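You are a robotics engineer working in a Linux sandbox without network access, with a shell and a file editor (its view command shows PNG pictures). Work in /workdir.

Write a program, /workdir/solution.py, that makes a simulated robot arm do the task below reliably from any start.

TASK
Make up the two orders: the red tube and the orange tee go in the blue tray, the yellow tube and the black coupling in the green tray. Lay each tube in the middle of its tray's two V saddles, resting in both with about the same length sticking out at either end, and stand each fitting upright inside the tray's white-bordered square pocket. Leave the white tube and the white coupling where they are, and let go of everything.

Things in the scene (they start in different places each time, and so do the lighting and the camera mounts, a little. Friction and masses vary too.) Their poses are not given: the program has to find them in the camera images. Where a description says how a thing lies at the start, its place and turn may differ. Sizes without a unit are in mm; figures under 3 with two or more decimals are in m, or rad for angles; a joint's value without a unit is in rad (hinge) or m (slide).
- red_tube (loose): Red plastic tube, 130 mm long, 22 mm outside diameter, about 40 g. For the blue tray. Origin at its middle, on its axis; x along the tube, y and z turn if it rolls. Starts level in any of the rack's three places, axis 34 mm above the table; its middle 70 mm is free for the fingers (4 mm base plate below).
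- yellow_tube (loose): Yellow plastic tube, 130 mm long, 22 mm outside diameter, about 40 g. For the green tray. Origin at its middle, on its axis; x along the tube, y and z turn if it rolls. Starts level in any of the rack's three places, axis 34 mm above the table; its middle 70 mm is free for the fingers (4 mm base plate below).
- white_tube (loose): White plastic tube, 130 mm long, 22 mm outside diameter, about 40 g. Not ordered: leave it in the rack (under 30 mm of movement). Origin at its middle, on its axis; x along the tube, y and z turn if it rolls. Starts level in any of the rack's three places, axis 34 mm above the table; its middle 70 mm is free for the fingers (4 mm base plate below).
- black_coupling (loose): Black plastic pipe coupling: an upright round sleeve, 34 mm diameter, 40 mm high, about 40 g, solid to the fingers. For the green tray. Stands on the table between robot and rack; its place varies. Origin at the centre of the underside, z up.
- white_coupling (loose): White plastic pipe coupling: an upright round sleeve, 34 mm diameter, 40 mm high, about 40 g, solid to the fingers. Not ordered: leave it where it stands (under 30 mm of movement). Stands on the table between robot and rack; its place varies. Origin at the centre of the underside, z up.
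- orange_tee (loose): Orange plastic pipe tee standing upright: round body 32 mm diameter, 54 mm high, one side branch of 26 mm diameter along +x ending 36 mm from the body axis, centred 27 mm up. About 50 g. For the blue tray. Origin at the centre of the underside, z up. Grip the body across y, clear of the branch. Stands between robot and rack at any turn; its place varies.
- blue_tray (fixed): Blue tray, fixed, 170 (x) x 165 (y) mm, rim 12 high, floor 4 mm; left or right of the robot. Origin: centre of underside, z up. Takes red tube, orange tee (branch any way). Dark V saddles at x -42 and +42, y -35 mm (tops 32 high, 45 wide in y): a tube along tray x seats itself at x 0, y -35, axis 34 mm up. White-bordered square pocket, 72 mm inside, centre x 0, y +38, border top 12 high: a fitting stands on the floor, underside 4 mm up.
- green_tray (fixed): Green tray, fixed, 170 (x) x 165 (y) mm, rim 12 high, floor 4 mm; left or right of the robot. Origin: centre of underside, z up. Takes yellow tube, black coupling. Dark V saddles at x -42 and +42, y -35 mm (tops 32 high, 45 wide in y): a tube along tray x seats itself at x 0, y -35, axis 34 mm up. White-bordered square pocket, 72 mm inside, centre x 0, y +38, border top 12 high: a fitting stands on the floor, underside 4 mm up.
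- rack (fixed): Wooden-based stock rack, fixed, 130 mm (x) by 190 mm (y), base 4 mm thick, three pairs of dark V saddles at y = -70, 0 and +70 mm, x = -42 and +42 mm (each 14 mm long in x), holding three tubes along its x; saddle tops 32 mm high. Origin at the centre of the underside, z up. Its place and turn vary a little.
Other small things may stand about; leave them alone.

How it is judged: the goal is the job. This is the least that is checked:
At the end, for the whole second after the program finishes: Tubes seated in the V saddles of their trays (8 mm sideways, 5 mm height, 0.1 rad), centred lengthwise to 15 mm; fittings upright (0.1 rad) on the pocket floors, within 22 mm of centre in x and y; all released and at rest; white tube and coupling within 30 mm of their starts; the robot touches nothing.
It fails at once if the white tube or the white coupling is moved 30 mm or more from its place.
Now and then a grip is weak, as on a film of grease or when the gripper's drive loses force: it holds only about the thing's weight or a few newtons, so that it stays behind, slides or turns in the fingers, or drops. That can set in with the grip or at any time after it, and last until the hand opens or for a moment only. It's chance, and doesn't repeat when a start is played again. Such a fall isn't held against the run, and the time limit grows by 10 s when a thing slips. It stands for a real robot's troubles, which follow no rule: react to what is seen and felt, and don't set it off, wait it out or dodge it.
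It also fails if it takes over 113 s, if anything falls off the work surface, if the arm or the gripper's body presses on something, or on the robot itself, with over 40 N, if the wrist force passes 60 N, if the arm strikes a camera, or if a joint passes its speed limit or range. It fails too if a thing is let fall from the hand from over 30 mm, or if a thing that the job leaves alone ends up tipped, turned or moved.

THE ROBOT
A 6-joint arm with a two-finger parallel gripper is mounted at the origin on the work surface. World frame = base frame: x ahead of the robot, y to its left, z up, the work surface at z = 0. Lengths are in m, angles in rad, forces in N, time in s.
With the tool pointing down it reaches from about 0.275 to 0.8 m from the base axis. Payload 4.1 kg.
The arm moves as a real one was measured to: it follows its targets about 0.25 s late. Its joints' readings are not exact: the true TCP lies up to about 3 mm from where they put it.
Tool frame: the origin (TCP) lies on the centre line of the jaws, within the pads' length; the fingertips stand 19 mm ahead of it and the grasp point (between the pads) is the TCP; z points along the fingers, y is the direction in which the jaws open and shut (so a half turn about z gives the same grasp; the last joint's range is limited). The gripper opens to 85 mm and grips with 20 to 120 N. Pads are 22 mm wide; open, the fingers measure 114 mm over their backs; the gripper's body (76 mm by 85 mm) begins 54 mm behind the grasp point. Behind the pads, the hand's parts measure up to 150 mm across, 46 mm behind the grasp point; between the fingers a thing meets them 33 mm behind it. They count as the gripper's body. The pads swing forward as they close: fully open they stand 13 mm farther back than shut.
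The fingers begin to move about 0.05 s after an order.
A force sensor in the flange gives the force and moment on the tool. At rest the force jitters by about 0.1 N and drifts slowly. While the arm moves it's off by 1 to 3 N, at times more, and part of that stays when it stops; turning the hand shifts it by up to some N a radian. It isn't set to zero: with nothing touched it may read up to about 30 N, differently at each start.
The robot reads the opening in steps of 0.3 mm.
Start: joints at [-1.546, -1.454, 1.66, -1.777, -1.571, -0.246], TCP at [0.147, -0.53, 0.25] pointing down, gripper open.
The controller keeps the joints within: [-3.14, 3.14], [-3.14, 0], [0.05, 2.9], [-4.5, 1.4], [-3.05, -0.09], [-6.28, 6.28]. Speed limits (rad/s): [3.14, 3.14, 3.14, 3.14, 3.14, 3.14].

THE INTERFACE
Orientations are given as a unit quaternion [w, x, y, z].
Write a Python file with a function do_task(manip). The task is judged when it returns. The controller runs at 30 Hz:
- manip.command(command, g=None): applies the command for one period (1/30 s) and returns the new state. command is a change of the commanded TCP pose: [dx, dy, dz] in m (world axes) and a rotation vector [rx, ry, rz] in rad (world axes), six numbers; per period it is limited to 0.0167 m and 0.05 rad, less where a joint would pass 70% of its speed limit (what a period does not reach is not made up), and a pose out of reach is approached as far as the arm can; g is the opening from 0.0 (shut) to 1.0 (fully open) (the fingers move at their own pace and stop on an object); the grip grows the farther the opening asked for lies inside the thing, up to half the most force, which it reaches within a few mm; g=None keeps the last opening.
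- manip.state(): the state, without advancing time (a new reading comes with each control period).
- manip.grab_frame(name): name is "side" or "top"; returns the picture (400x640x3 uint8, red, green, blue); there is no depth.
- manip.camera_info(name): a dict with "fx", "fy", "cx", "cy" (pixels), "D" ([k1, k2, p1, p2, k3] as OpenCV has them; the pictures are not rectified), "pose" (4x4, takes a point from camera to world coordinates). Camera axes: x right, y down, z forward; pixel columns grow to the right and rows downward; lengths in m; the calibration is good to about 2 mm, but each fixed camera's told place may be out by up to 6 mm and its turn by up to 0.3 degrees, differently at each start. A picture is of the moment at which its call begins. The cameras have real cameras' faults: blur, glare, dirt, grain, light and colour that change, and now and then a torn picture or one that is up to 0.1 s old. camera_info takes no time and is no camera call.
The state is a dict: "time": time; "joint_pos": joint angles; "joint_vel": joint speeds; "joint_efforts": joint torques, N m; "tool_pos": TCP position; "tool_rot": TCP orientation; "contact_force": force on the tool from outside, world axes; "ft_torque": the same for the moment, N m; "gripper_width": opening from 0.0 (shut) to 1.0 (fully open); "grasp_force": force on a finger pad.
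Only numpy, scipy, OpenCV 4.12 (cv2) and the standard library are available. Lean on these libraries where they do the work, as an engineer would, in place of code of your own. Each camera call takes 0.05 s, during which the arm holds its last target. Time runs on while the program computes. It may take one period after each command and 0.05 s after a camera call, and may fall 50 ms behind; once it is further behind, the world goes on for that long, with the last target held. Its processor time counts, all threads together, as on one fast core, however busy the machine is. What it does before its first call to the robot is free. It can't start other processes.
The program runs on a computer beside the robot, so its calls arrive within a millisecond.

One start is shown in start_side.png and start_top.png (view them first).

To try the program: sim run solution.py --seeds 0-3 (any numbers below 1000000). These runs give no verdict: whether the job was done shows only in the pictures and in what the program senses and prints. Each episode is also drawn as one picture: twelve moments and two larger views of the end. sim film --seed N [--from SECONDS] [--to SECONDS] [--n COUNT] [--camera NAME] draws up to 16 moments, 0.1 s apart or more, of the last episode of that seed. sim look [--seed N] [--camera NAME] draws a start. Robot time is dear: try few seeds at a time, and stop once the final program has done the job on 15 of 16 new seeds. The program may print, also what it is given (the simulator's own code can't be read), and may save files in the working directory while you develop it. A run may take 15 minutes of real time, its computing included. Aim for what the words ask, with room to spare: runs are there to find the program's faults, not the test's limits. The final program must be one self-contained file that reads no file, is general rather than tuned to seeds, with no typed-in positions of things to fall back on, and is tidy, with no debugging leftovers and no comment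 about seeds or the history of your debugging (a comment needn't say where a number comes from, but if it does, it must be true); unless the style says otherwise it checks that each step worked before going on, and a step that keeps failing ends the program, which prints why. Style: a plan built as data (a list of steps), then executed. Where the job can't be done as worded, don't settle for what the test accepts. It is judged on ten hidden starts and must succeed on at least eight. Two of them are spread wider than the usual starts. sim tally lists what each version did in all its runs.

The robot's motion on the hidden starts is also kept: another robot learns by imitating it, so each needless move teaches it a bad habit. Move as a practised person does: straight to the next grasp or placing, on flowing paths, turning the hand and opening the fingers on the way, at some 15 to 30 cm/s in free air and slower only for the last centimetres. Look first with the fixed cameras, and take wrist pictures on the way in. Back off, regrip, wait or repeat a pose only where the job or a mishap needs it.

View /workdir/start_side.png

View /workdir/start_top.png

```bash
cd /workdir; ls -la; sim --help; sim run --help; sim look --help; sim film --help; nproc; python3 -V
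```

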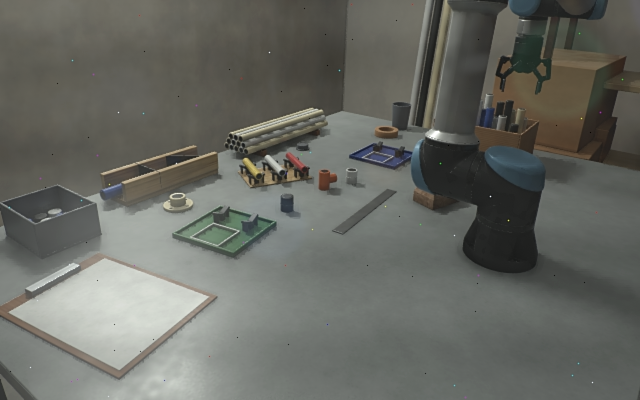

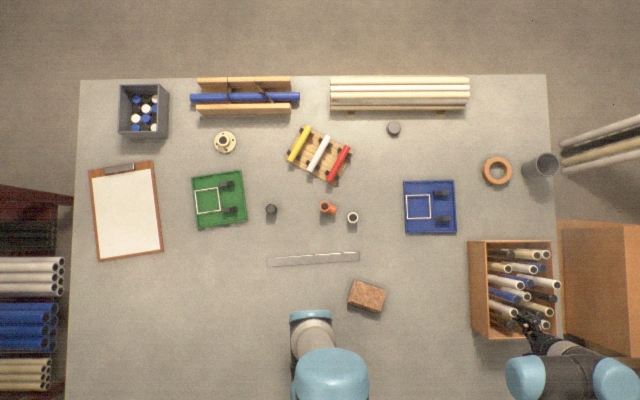

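```text
total 652
drwxr-xr-x  3 agent agent   4096 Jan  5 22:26 .
drwxr-xr-x 23 root  root    4096 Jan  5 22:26 ..
drwxr-xr-x  2 agent agent   4096 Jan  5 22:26 pics
-rw-r--r--  1 agent agent 252045 Jan  1  1970 start_side.png
-rw-r--r--  1 agent agent 398328 Jan  1  1970 start_top.png
usage: sim [-h] {run,look,film,tally} ...

positional arguments:
  {run,look,film,tally}

options:
  -h, --help            show this help message and exit
usage: sim run [-h] [--seeds SEEDS] [--film] program

positional arguments:
  program

options:
  -h, --help     show this help message and exit
  --seeds SEEDS
  --film
usage: sim look [-h] [--seed SEED] [--camera CAMERA]

options:
  -h, --help       show this help message and exit
  --seed SEED
  --camera CAMERA
usage: sim film [-h] [--seed SEED] [--from START] [--to STOP] [--n N]
                [--camera CAMERA]

options:
  -h, --help       show this help message and exit
  --seed SEED
  --from START
  --to STOP
  --n N
  --camera CAMERA
4
Python 3.13.15
```

```bash
cd /workdir; mkdir -p data; cat > grab.py <<'E'
import numpy as np, pickle, time, os
def do_task(manip):
    d={'info':{n:manip.camera_info(n) for n in('top','side')},'state':manip.state(),'top':[],'side':[]}
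    for i in range(6):
        for n in('top','side'): d[n].append(manip.grab_frame(n))
    print(d['info'],d['state'])
    k='%.6f'%np.array(d['info']['top']['pose'])[0,3]
    print('KEY',k)
    pickle.dump(d,open('data/%s.pkl'%k,'wb'))
E
time sim run grab.py --seeds 0-3; ls data pics; sim tally
```

```bash
cd /workdir; time sim look --seed 5; ls pics
```

```text
seed 0: ran (1.9 s)
  peaks (forces smoothed over 0.04 s; joint_speed as a share of its limit): {'wrist_N': 0.02, 'joint_speed': 0.0}
  printed:
    {'top': {'fx': 363.125, 'fy': 362.15, 'cx': 321.375, 'cy': 206.90833333333333, 'D': array([-0.05182,  0.05373,  0.00024,  0.00125, -0.01751]), 'pose': array([[-0.00733886, -0.9937781 ,  0.1111361 ,  0.38197363],
           [-0.99997112,  0.00707407, -0.00277678, -0.03692731],
           [ 0.00197332, -0.11115327, -0.99380132,  1.18674534],
           [ 0.        ,  0.        ,  0.        ,  1.        ]])}, 'side': {'fx': 478.3, 'fy': 478.3, 'cx': 323.5, 'cy': 172.7, 'D': array([ 0.16, -0.22,  0.  ,  0.  ,  0.  ]), 'pose': array([[-0.81310962, -0.21954475,  0.5391223 , -0.20670066],
           [-0.58187857,  0.28039781, -0.76340972,  0.97587685],
           [ 0.01643389, -0.9344395 , -0.35574254,  0.51933068],
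           [ 0.        ,  0.        ,  0.        ,  1.        ]])}} {'time': 0.0, 'joint_pos': array([-1.546104, -1.4535  ,  1.660008, -1.777296, -1.5708  , -0.246108]), 'joint_vel': array([ 1.80070758e-03, -7.47198568e-04, -3.79814102e-03, -1.02894461e-03,
           -2.83616199e-03, -2.97904818e-05]), 'joint_efforts': array([ 3.38714708e-02, -2.77089692e+01, -2.26850289e+01, -2.55581706e+00,
           -1.13856775e-02,  1.59467739e-02]), 'tool_pos': array([ 0.14712791, -0.52993471,  0.25030186]), 'tool_rot': array([-2.10395492e-06,  7.96085009e-01, -6.05184814e-01, -4.03489293e-06]), 'contact_force': array([  4.28713086,   7.78677323, -13.01394162]), 'ft_torque': array([ 0.26515918, -0.02232958,  0.07455771]), 'grasp_force': 0.0, 'gripper_width': 1.0004683840749415}
    KEY 0.381974
seed 1: ran (1.9 s)
  peaks (forces smoothed over 0.04 s; joint_speed as a share of its limit): {'wrist_N': 0.02, 'joint_speed': 0.0}
  printed:
    {'top': {'fx': 363.125, 'fy': 362.15, 'cx': 321.375, 'cy': 206.90833333333333, 'D': array([-0.05182,  0.05373,  0.00024,  0.00125, -0.01751]), 'pose': array([[-2.00552587e-02, -9.92519920e-01,  1.20424232e-01,
             3.64467612e-01],
           [-9.99793836e-01,  2.02914944e-02,  7.35635545e-04,
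            -2.63547579e-02],
           [-3.17372055e-03, -1.20384651e-01, -9.92722249e-01,
             1.20780474e+00],
           [ 0.00000000e+00,  0.00000000e+00,  0.00000000e+00,
             1.00000000e+00]])}, 'side': {'fx': 478.3, 'fy': 478.3, 'cx': 323.5, 'cy': 172.7, 'D': array([ 0.16, -0.22,  0.  ,  0.  ,  0.  ]), 'pose': array([[-0.82330865, -0.18963868,  0.53497668, -0.20713397],
           [-0.56720338,  0.30984519, -0.7630703 ,  0.99020576],
           [-0.02105231, -0.93168295, -0.36266193,  0.53374903],
           [ 0.        ,  0.        ,  0.        ,  1.        ]])}} {'time': 0.0, 'joint_pos': array([-1.546104, -1.4535  ,  1.659996, -1.777308, -1.5708  , -0.246096]), 'joint_vel': array([-0.00042811,  0.00082396, -0.00332277,  0.00017832,  0.00336594,
            0.00278246]), 'joint_efforts': array([  0.042552  , -27.76146032, -22.6652169 ,  -2.54987238,
             0.03284838,   0.0372117 ]), 'tool_pos': array([ 0.14712808, -0.52994177,  0.25030886]), 'tool_rot': array([ 7.26682944e-06,  7.96081378e-01, -6.05189590e-01,  3.46101695e-06]), 'contact_force': array([ 1.03440141, -7.74640674, -3.36453701]), 'ft_torque': array([ 0.02163827, -0.00233482,  0.02063891]), 'grasp_force': 0.0, 'gripper_width': 1.0004683840749415}
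    KEY 0.364468
seed 2: ran (1.9 s)
  peaks (forces smoothed over 0.04 s; joint_speed as a share of its limit): {'wrist_N': 0.02, 'joint_speed': 0.0}
  printed:
    {'top': {'fx': 363.125, 'fy': 362.15, 'cx': 321.375, 'cy': 206.90833333333333, 'D': array([-0.05182,  0.05373,  0.00024,  0.00125, -0.01751]), 'pose': array([[ 0.01453435, -0.99315319,  0.11591159,  0.37589701],
           [-0.99954456, -0.01749742, -0.02458677, -0.00939945],
           [ 0.02644658, -0.11550145, -0.99295518,  1.21311414],
           [ 0.        ,  0.        ,  0.        ,  1.        ]])}, 'side': {'fx': 478.3, 'fy': 478.3, 'cx': 323.5, 'cy': 172.7, 'D': array([ 0.16, -0.22,  0.  ,  0.  ,  0.  ]), 'pose': array([[-0.81504974, -0.21641168,  0.53745689, -0.21086052],
           [-0.57937973,  0.29864375, -0.75837395,  0.994137  ],
           [ 0.00361284, -0.92950411, -0.36879405,  0.55550568],
           [ 0.        ,  0.        ,  0.        ,  1.        ]])}} {'time': 0.0, 'joint_pos': array([-1.546092, -1.4535  ,  1.660008, -1.777296, -1.5708  , -0.246096]), 'joint_vel': array([-0.00083003, -0.00118835,  0.0014791 ,  0.00147535,  0.00180422,
           -0.00239972]), 'joint_efforts': array([ 3.40152729e-02, -2.77967454e+01, -2.26865932e+01, -2.55661506e+00,
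           -7.75346763e-03, -2.88996116e-02]), 'tool_pos': array([ 0.14713427, -0.52993294,  0.25030186]), 'tool_rot': array([-2.10390650e-06,  7.96085009e-01, -6.05184814e-01, -4.03491817e-06]), 'contact_force': array([ -0.3245885 ,  -2.68625973, -11.25418485]), 'ft_torque': array([ 0.05294495, -0.17121681,  0.0401125 ]), 'grasp_force': 0.0, 'gripper_width': 1.0004683840749415}
    KEY 0.375897
seed 3: ran (1.9 s)
  peaks (forces smoothed over 0.04 s; joint_speed as a share of its limit): {'wrist_N': 0.02, 'joint_speed': 0.0}
  printed:
    {'top': {'fx': 363.125, 'fy': 362.15, 'cx': 321.375, 'cy': 206.90833333333333, 'D': array([-0.05182,  0.05373,  0.00024,  0.00125, -0.01751]), 'pose': array([[ 0.0233521 , -0.99605072,  0.08566   ,  0.38892673],
           [-0.99969413, -0.02256749,  0.01011669, -0.0261977 ],
           [-0.0081436 , -0.08587004, -0.99627306,  1.21402448],
           [ 0.        ,  0.        ,  0.        ,  1.        ]])}, 'side': {'fx': 478.3, 'fy': 478.3, 'cx': 323.5, 'cy': 172.7, 'D': array([ 0.16, -0.22,  0.  ,  0.  ,  0.  ]), 'pose': array([[-0.82000874, -0.19954921,  0.53643805, -0.22715423],
           [-0.57223902,  0.26729914, -0.77530231,  0.9997312 ],
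           [ 0.01132153, -0.94272545, -0.33337748,  0.52002623],
           [ 0.        ,  0.        ,  0.        ,  1.        ]])}} {'time': 0.0, 'joint_pos': array([-1.546104, -1.4535  ,  1.659996, -1.777296, -1.5708  , -0.246096]), 'joint_vel': array([-0.00136082,  0.00186617, -0.00021777,  0.00211693, -0.00078544,
           -0.00164283]), 'joint_efforts': array([ 5.11950325e-04, -2.78560279e+01, -2.26956113e+01, -2.51170595e+00,
            1.11360038e-02, -5.80549088e-03]), 'tool_pos': array([ 0.14712801, -0.52993872,  0.25030766]), 'tool_rot': array([ 2.58144937e-06,  7.96081378e-01, -6.05189590e-01, -2.86944302e-07]), 'contact_force': array([3.77361642, 0.20583725, 0.78409076]), 'ft_torque': array([-0.0080412 , -0.04803748,  0.03436886]), 'grasp_force': 0.0, 'gripper_width': 1.0004683840749415}
    KEY 0.388927
4 run
data:
0.364468.pkl
0.375897.pkl
0.381974.pkl
0.388927.pkl

pics:
version 1, grab.py: 4 runs, on seeds 0-3; peak wrist force 0 N, highest fall 0 mm, largest shift of a thing to be left alone 0 mm
The program as it stands hasn't run.

real	0m7.557s
user	0m0.016s
sys	0m0.012s
```

```text
picture: /workdir/pics/look_1.png
look_1.png

real	0m2.133s
user	0m0.017s
sys	0m0.008s
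```

```bash
cd /workdir; i=0; for k in 0.381974 0.364468 0.375897 0.388927; do mv data/$k.pkl data/s$i.pkl; i=$((i+1)); done
sed -i "/print(d\[/d" grab.py
cat > coll.sh <<'E'
sim run grab.py --seeds $1 | awk '/^seed/{s=$2; sub(":","",s)} /KEY/{print "mv data/"$2".pkl data/s"s".pkl"}' | sh
E
sh coll.sh 4-23; ls data
cat > mont.py <<'E'
import pickle,cv2,numpy as np,sys
for cam,box in(('top',(150,90,490,290)),('side',(130,110,470,310))):
  for b in range(2):
    T=[]
    for s in range(12*b,12*b+12):
        d=pickle.load(open(f'data/s{s}.pkl','rb'))
        im=d[cam][0][box[1]:box[3],box[0]:box[2],::-1]
        im=cv2.resize(im,None,fx=1.9,fy=1.9,interpolation=cv2.INTER_CUBIC)
        cv2.putText(im,str(s),(5,25),0,0.8,(0,255,255),2);T.append(im)
    cv2.imwrite(f'm_{cam}{b}.png',np.vstack([np.hstack(T[i:i+3]) for i in range(0,12,3)]))
E
python3 mont.py
```

View /workdir/pics/look_1.png

View /workdir/m_top0.png

View /workdir/m_top1.png

View /workdir/m_side0.png

```text
s0.pkl
s1.pkl
s10.pkl
s11.pkl
s12.pkl
s13.pkl
s14.pkl
s15.pkl
s16.pkl
s17.pkl
s18.pkl
s19.pkl
s2.pkl
s20.pkl
s21.pkl
s22.pkl
s23.pkl
s3.pkl
s4.pkl
s5.pkl
s6.pkl
s7.pkl
s8.pkl
s9.pkl
```

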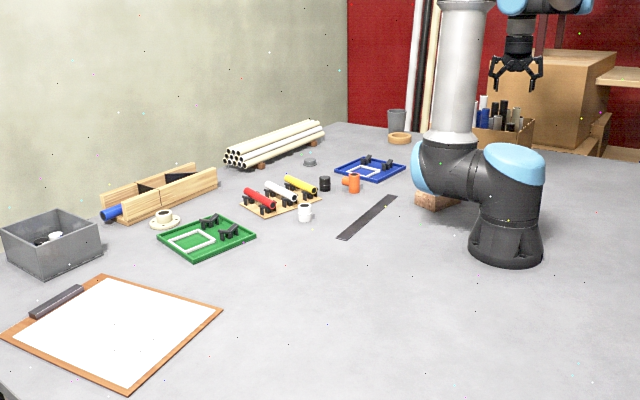

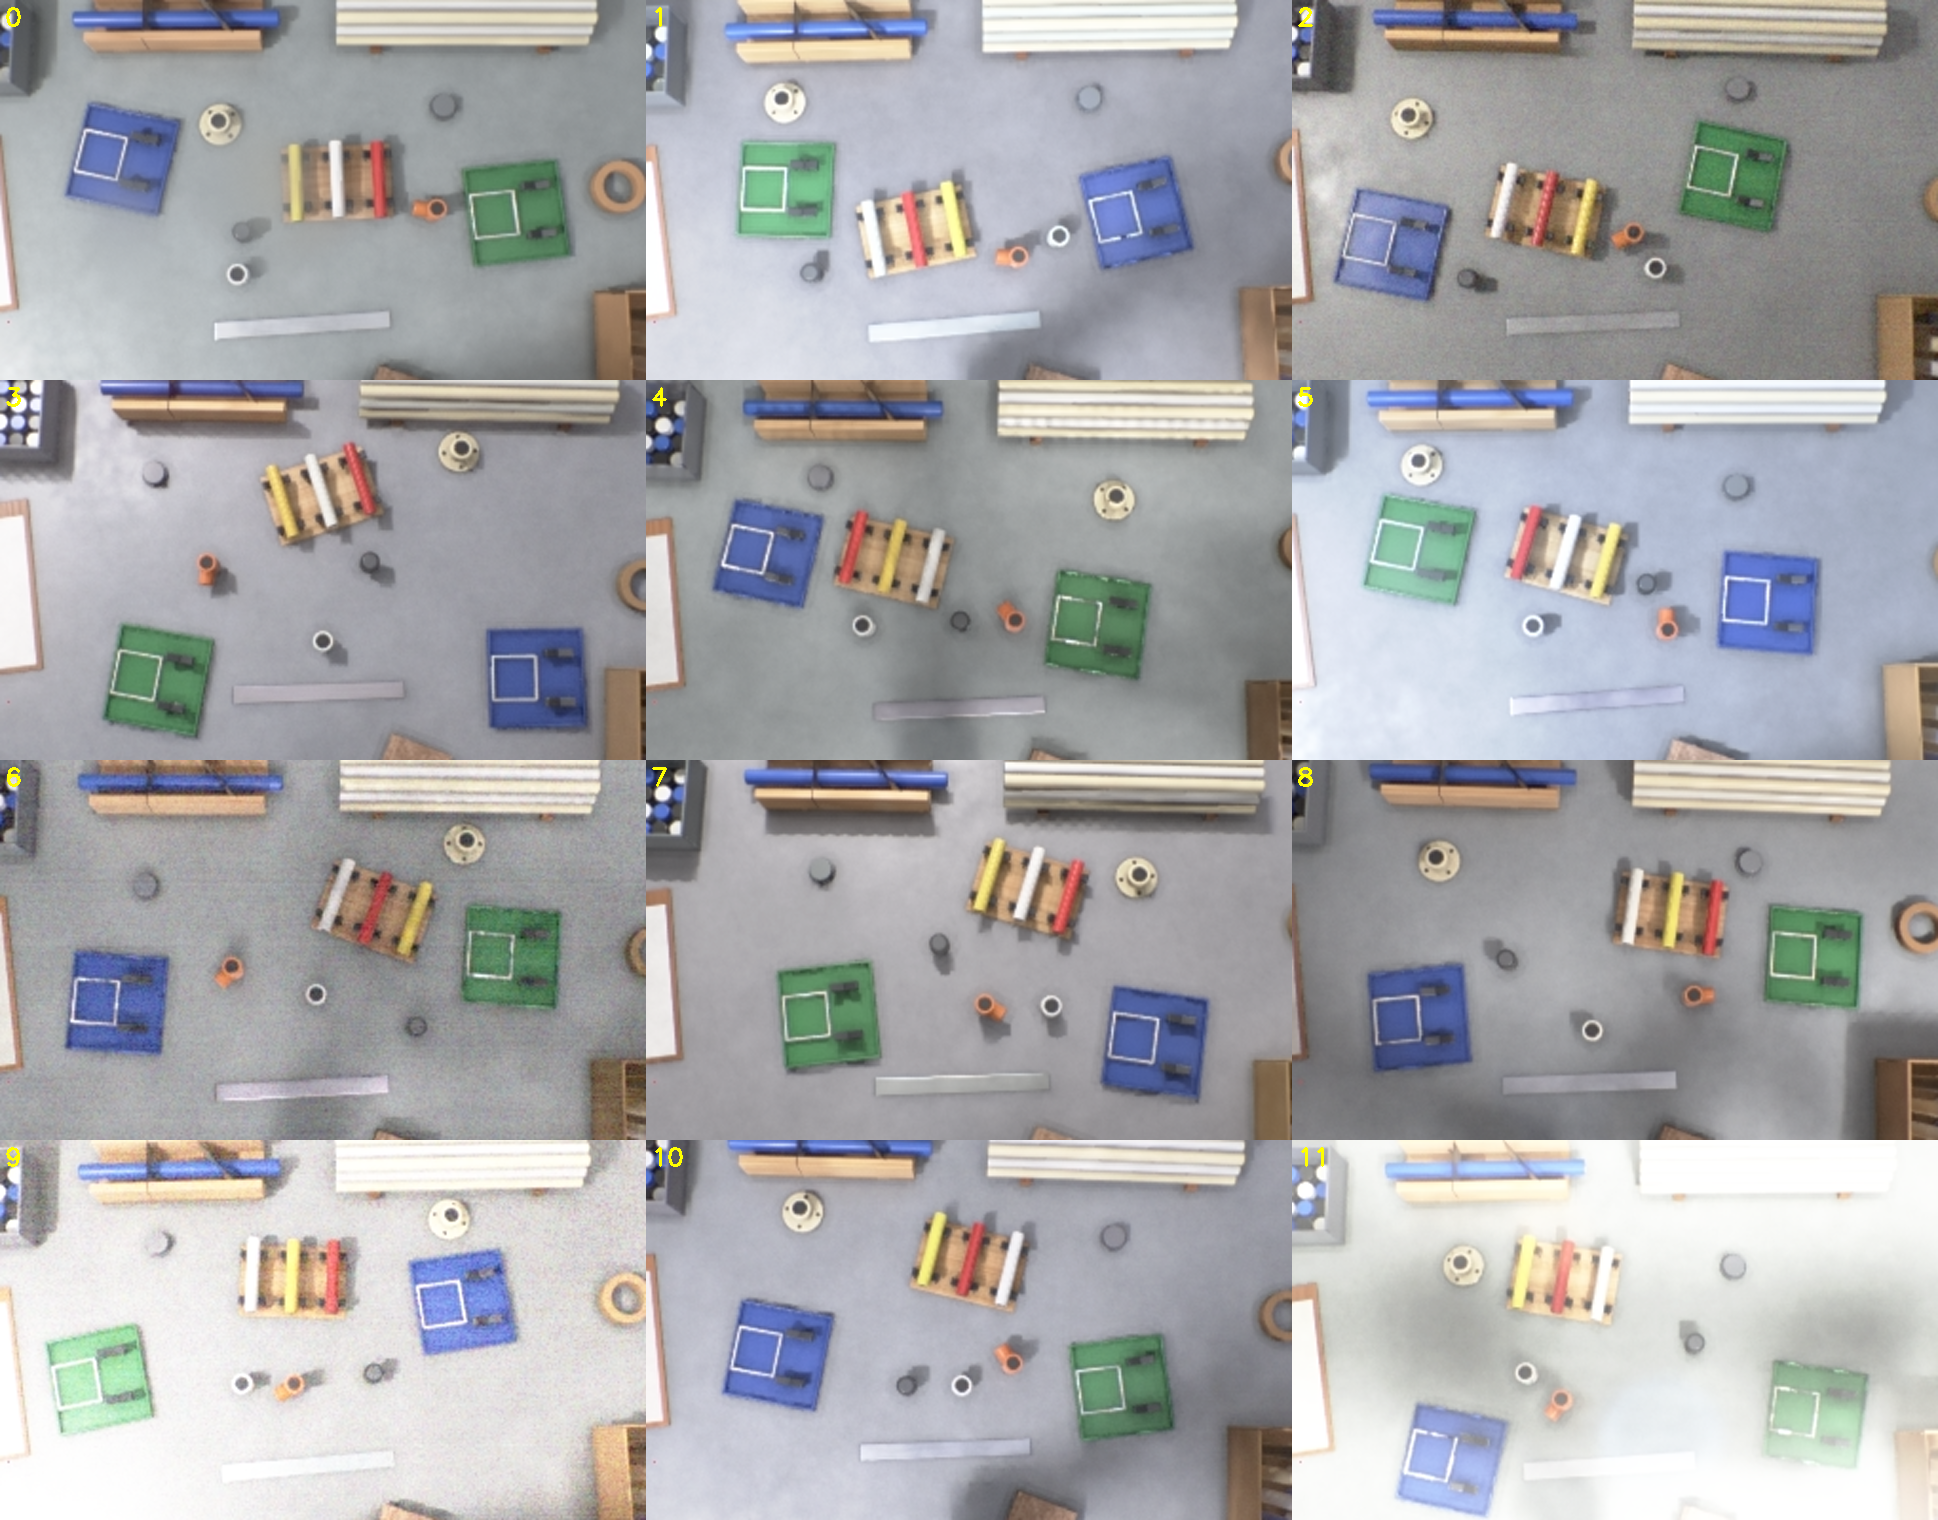

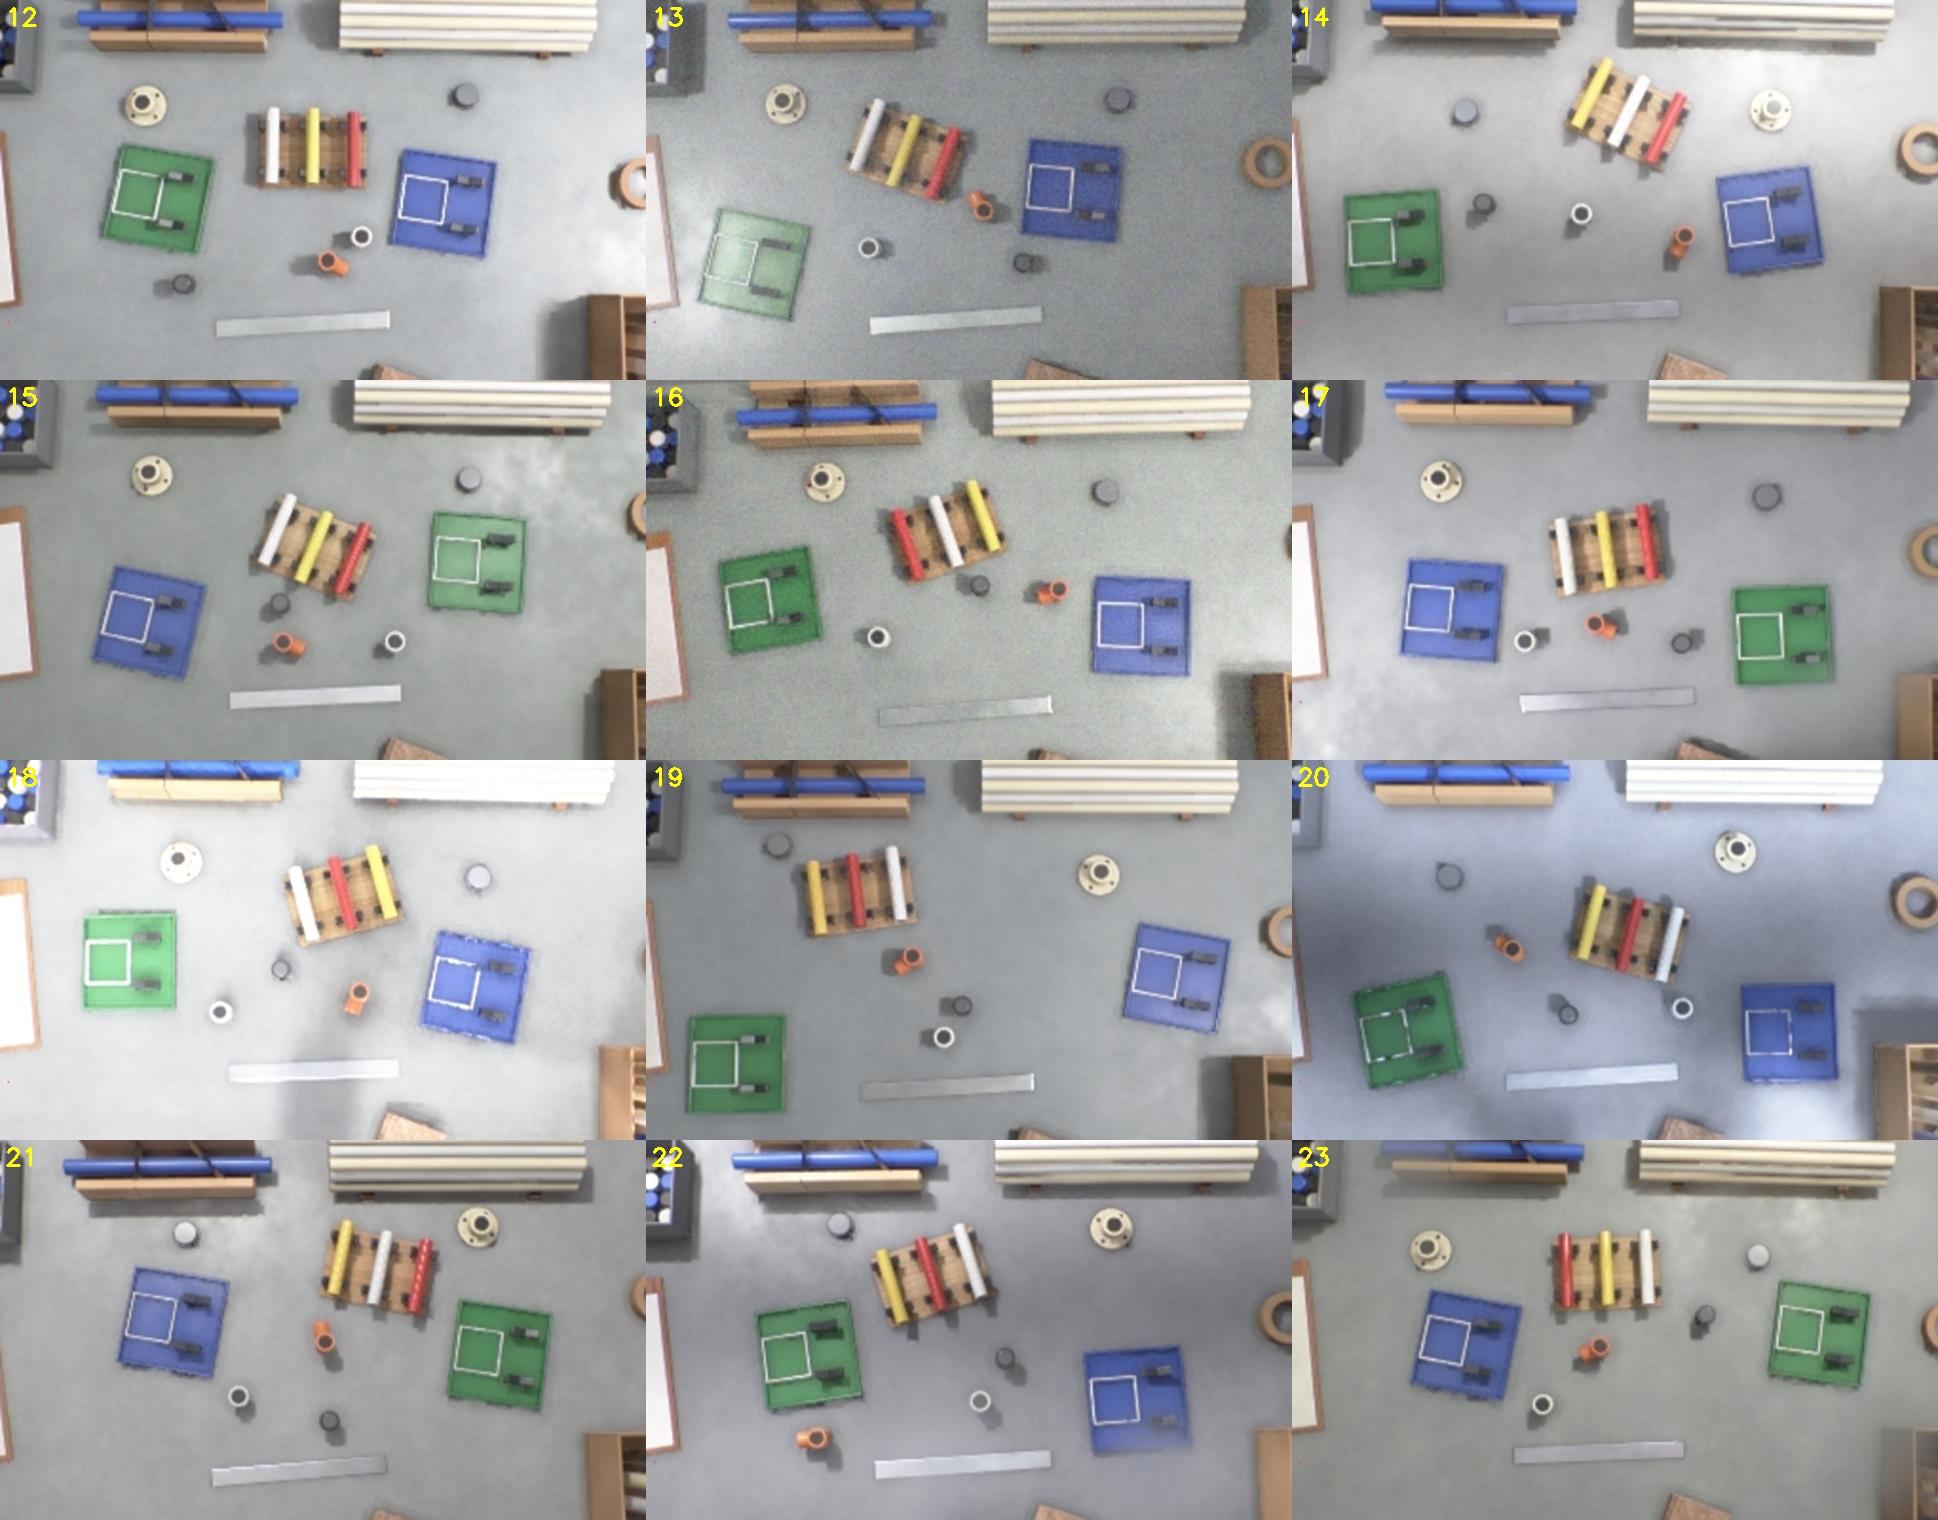

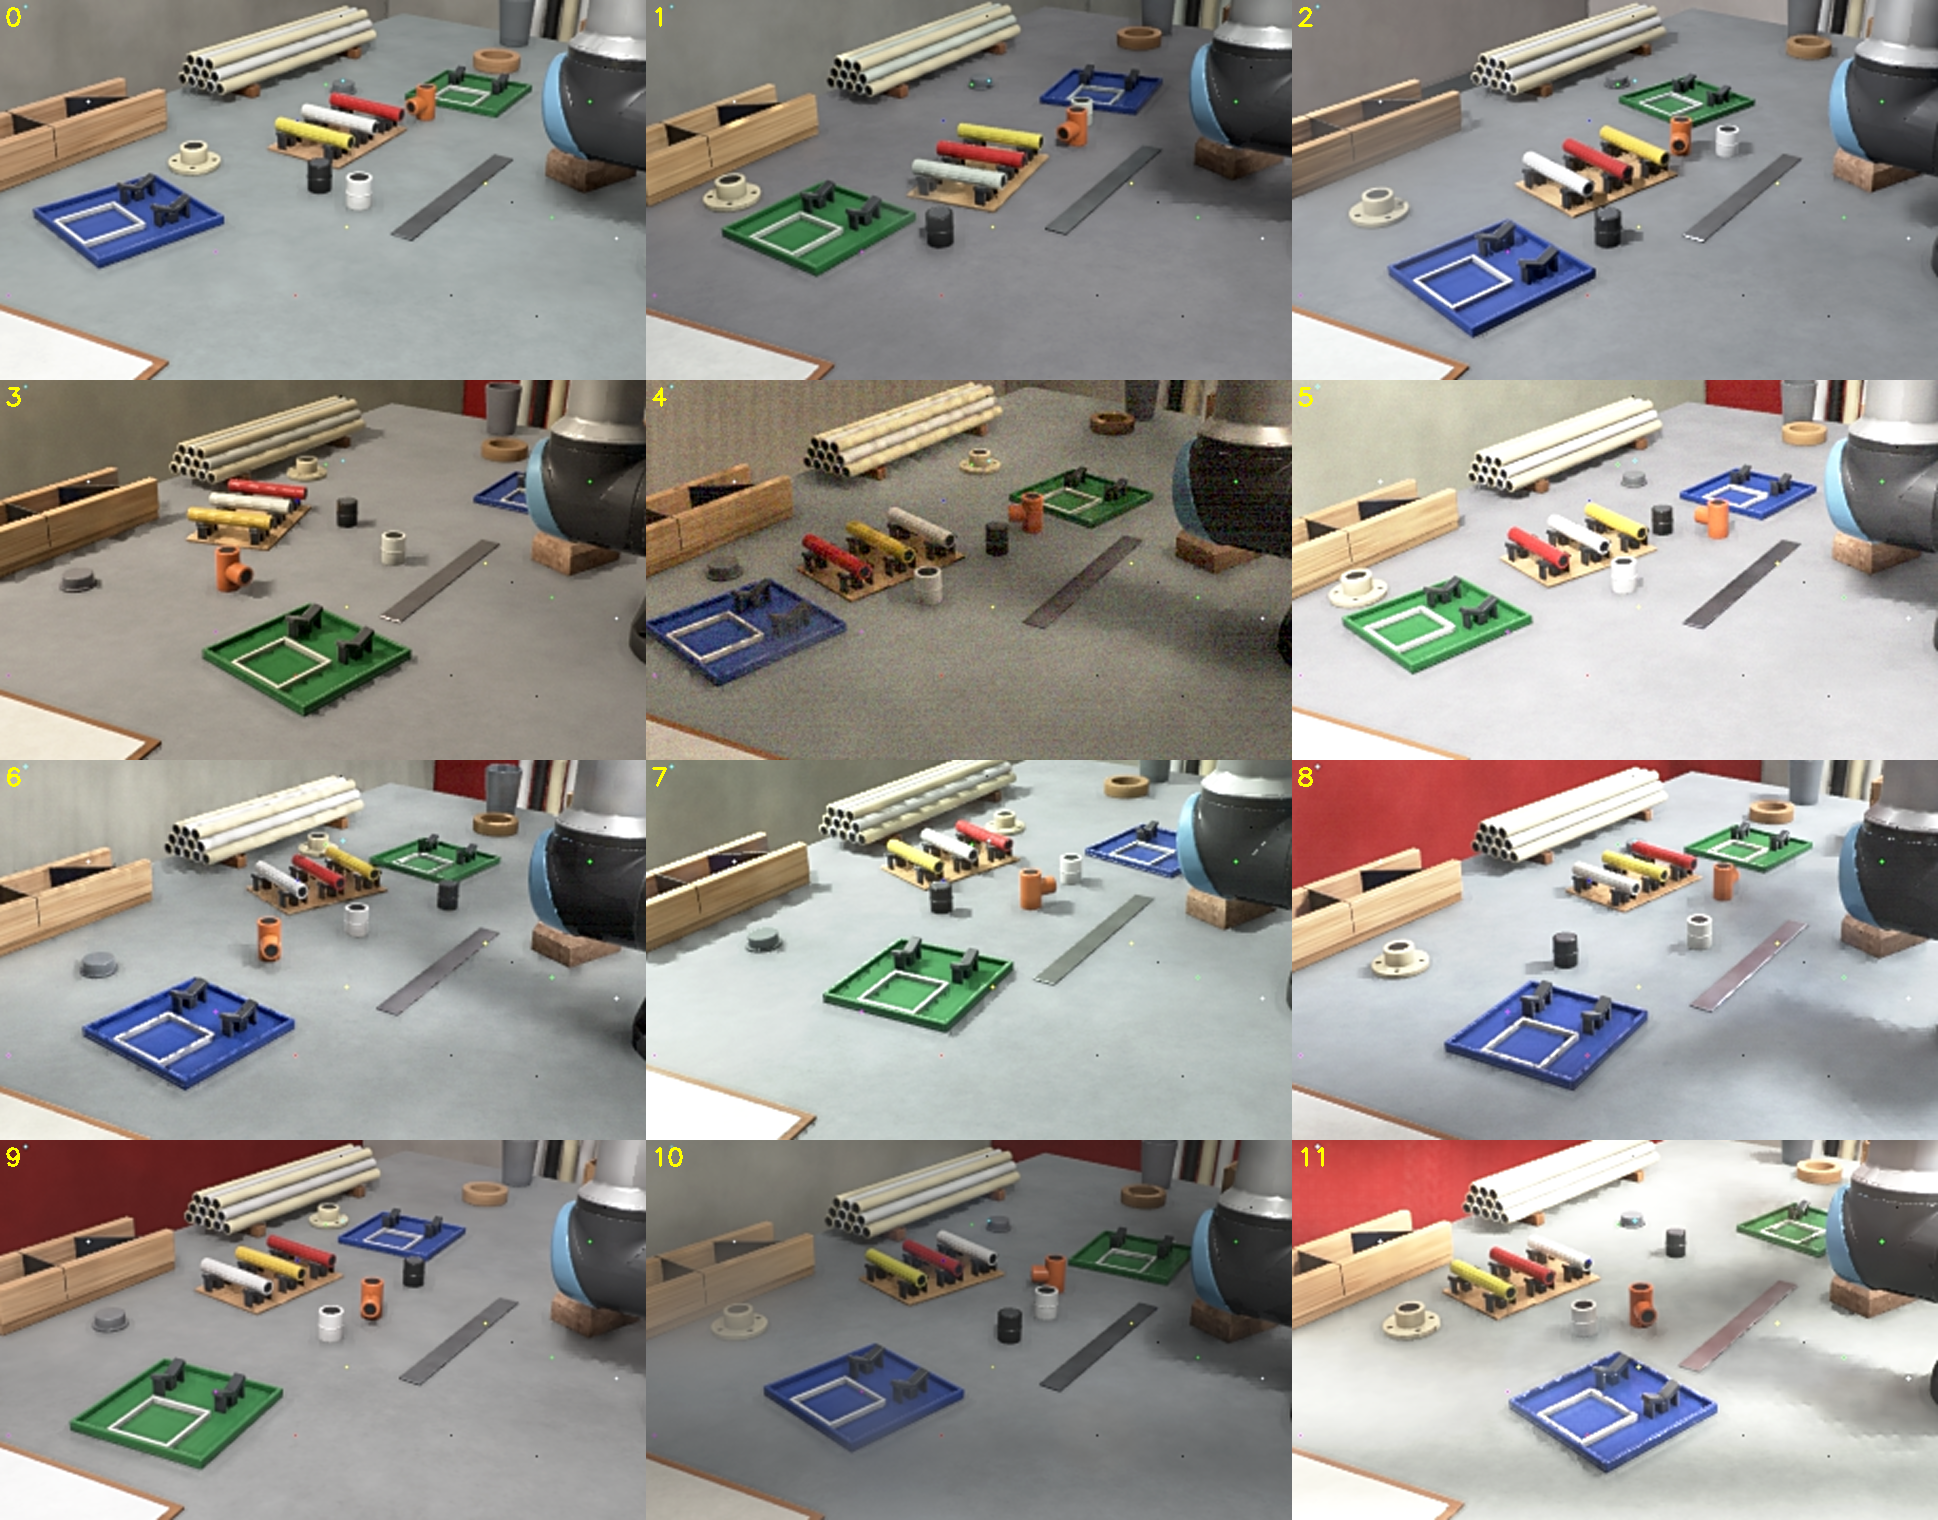

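```bash
cd /workdir; cat > z.py <<'E'
import pickle,cv2,numpy as np
def L(s,c): 
    d=pickle.load(open(f'data/s{s}.pkl','rb')); return np.median(d[c],0).astype(np.uint8)[...,::-1]
def Z(im,x,y,w=130,h=85): return cv2.resize(im[y:y+h,x:x+w],None,fx=7,fy=7,interpolation=cv2.INTER_CUBIC)
cv2.imwrite('z.png',np.vstack([np.hstack([Z(L(3,'side'),225,210),Z(L(3,'side'),220,150)]),np.hstack([Z(L(7,'top'),210,180),Z(L(7,'top'),290,130,130,85)]),np.hstack([Z(L(2,'side'),240,165),Z(L(7,'top'),300,180)])]))
for s in range(24):
    d=pickle.load(open(f'data/s{s}.pkl','rb'))
    o=[]
    for c in('top','side'):
        a=np.array(d[c]).astype(np.float32);m=np.median(a,0)
        o.append(np.round(np.abs(a-m).mean((1,2,3)),1))
        o.append(np.round(np.abs([cv2.phaseCorrelate(m.mean(2),x.mean(2))[0] for x in a]).max(),2))
    print(s,*o)
E
python3 z.py; sim look --seed 1 --camera foo
```

View /workdir/z.png

```text
0 [0.4 0.4 1.1 4.2 0.4 0.4] 0.01 [0.1 0.1 0.1 0.1 0.1 0.1] 0.0
1 [0.4 0.4 0.4 0.3 3.6 6. ] 0.01 [1.7 2.2 2.5 2.6 2.2 1.7] 0.0
2 [2.8 3.  3.3 5.4 3.5 2.9] 0.01 [0.3 0.2 0.3 0.3 0.3 0.2] 0.0
3 [0.8 0.8 0.9 1.1 1.  0.8] 0.01 [0.7 0.7 0.7 0.7 0.7 0.7] 0.0
4 [1.8 3.  6.5 4.9 7.  2. ] 0.01 [4.6 4.7 4.7 4.8 4.7 4.6] 0.03
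5 [0.3 7.5 0.3 0.3 0.3 0.5] 0.0 [1.2 1.2 1.2 1.2 1.2 1.2] 0.01
6 [4.1 7.9 6.1 4.5 3.9 4. ] 0.02 [4.7 6.  7.4 7.4 6.  4.7] 0.01
7 [0.7 0.4 2.6 0.9 3.1 5.3] 0.0 [1.8 2.2 2.7 2.7 2.2 1.8] 0.01
8 [4.4 4.5 6.2 5.8 4.3 3.7] 0.01 [0.6 0.6 0.6 0.6 0.6 0.6] 0.0
9 [3.9 3.9 4.2 4.  3.9 3.8] 0.02 [0.8 0.9 1.1 1.2 0.9 0.7] 0.0
10 [1.2 1.6 2.5 0.8 0.8 4. ] 0.01 [5.4 5.9 7.6 7.6 5.8 5.5] 0.0
11 [10.8 13.2 14.9 15.9 13.1 10.3] 0.01 [13.4 16.8 20.1 20.9 17.3 13.3] 0.02
12 [1.  1.  1.  2.7 3.1 1. ] 0.01 [ 6.5  8.5 10.7 10.4  8.5  6.6] 0.01
13 [3.5 2.4 2.4 2.4 2.4 2.4] 0.02 [0.2 0.2 0.2 0.2 0.2 0.2] 0.0
14 [ 8.1 11.5 14.3 12.8 11.1  8.5] 0.01 [1.  1.1 1.2 1.2 1.1 1. ] 0.0
15 [0.6 0.7 3.4 0.6 0.7 0.6] 0.0 [1.5 2.  2.4 2.4 2.  1.5] 0.0
16 [2.6 2.6 2.6 2.5 5.7 2.6] 0.01 [1.2 1.2 1.2 1.2 1.3 1.3] 0.01
17 [2.2 3.2 4.6 4.1 2.7 2.1] 0.01 [3.8 3.8 3.9 3.9 3.8 3.8] 0.02
18 [0.9 0.9 1.2 5.8 1.2 0.9] 0.01 [1.2 1.2 1.2 1.2 1.2 1.2] 0.01
19 [1.  0.7 2.4 0.7 1.3 0.4] 0.01 [0.1 0.1 0.1 0.1 0.1 0.1] 0.0
20 [14.  16.5 19.9 22.1 17.1 13.5] 0.01 [0.1 0.1 0.1 0.1 0.1 0.1] 0.0
21 [4.2 1.  1.3 0.8 0.8 1. ] 0.01 [4.5 4.5 4.6 4.5 4.5 4.6] 0.02
22 [ 9.8 12.4 14.3 16.4 13.   9.2] 0.01 [0.6 0.8 1.  0.9 0.8 0.6] 0.0
23 [0.4 0.4 1.  3.5 0.4 0.5] 0.0 [1.8 1.9 2.2 2.2 1.9 1.8] 0.0
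refused: cameras: side, top
```

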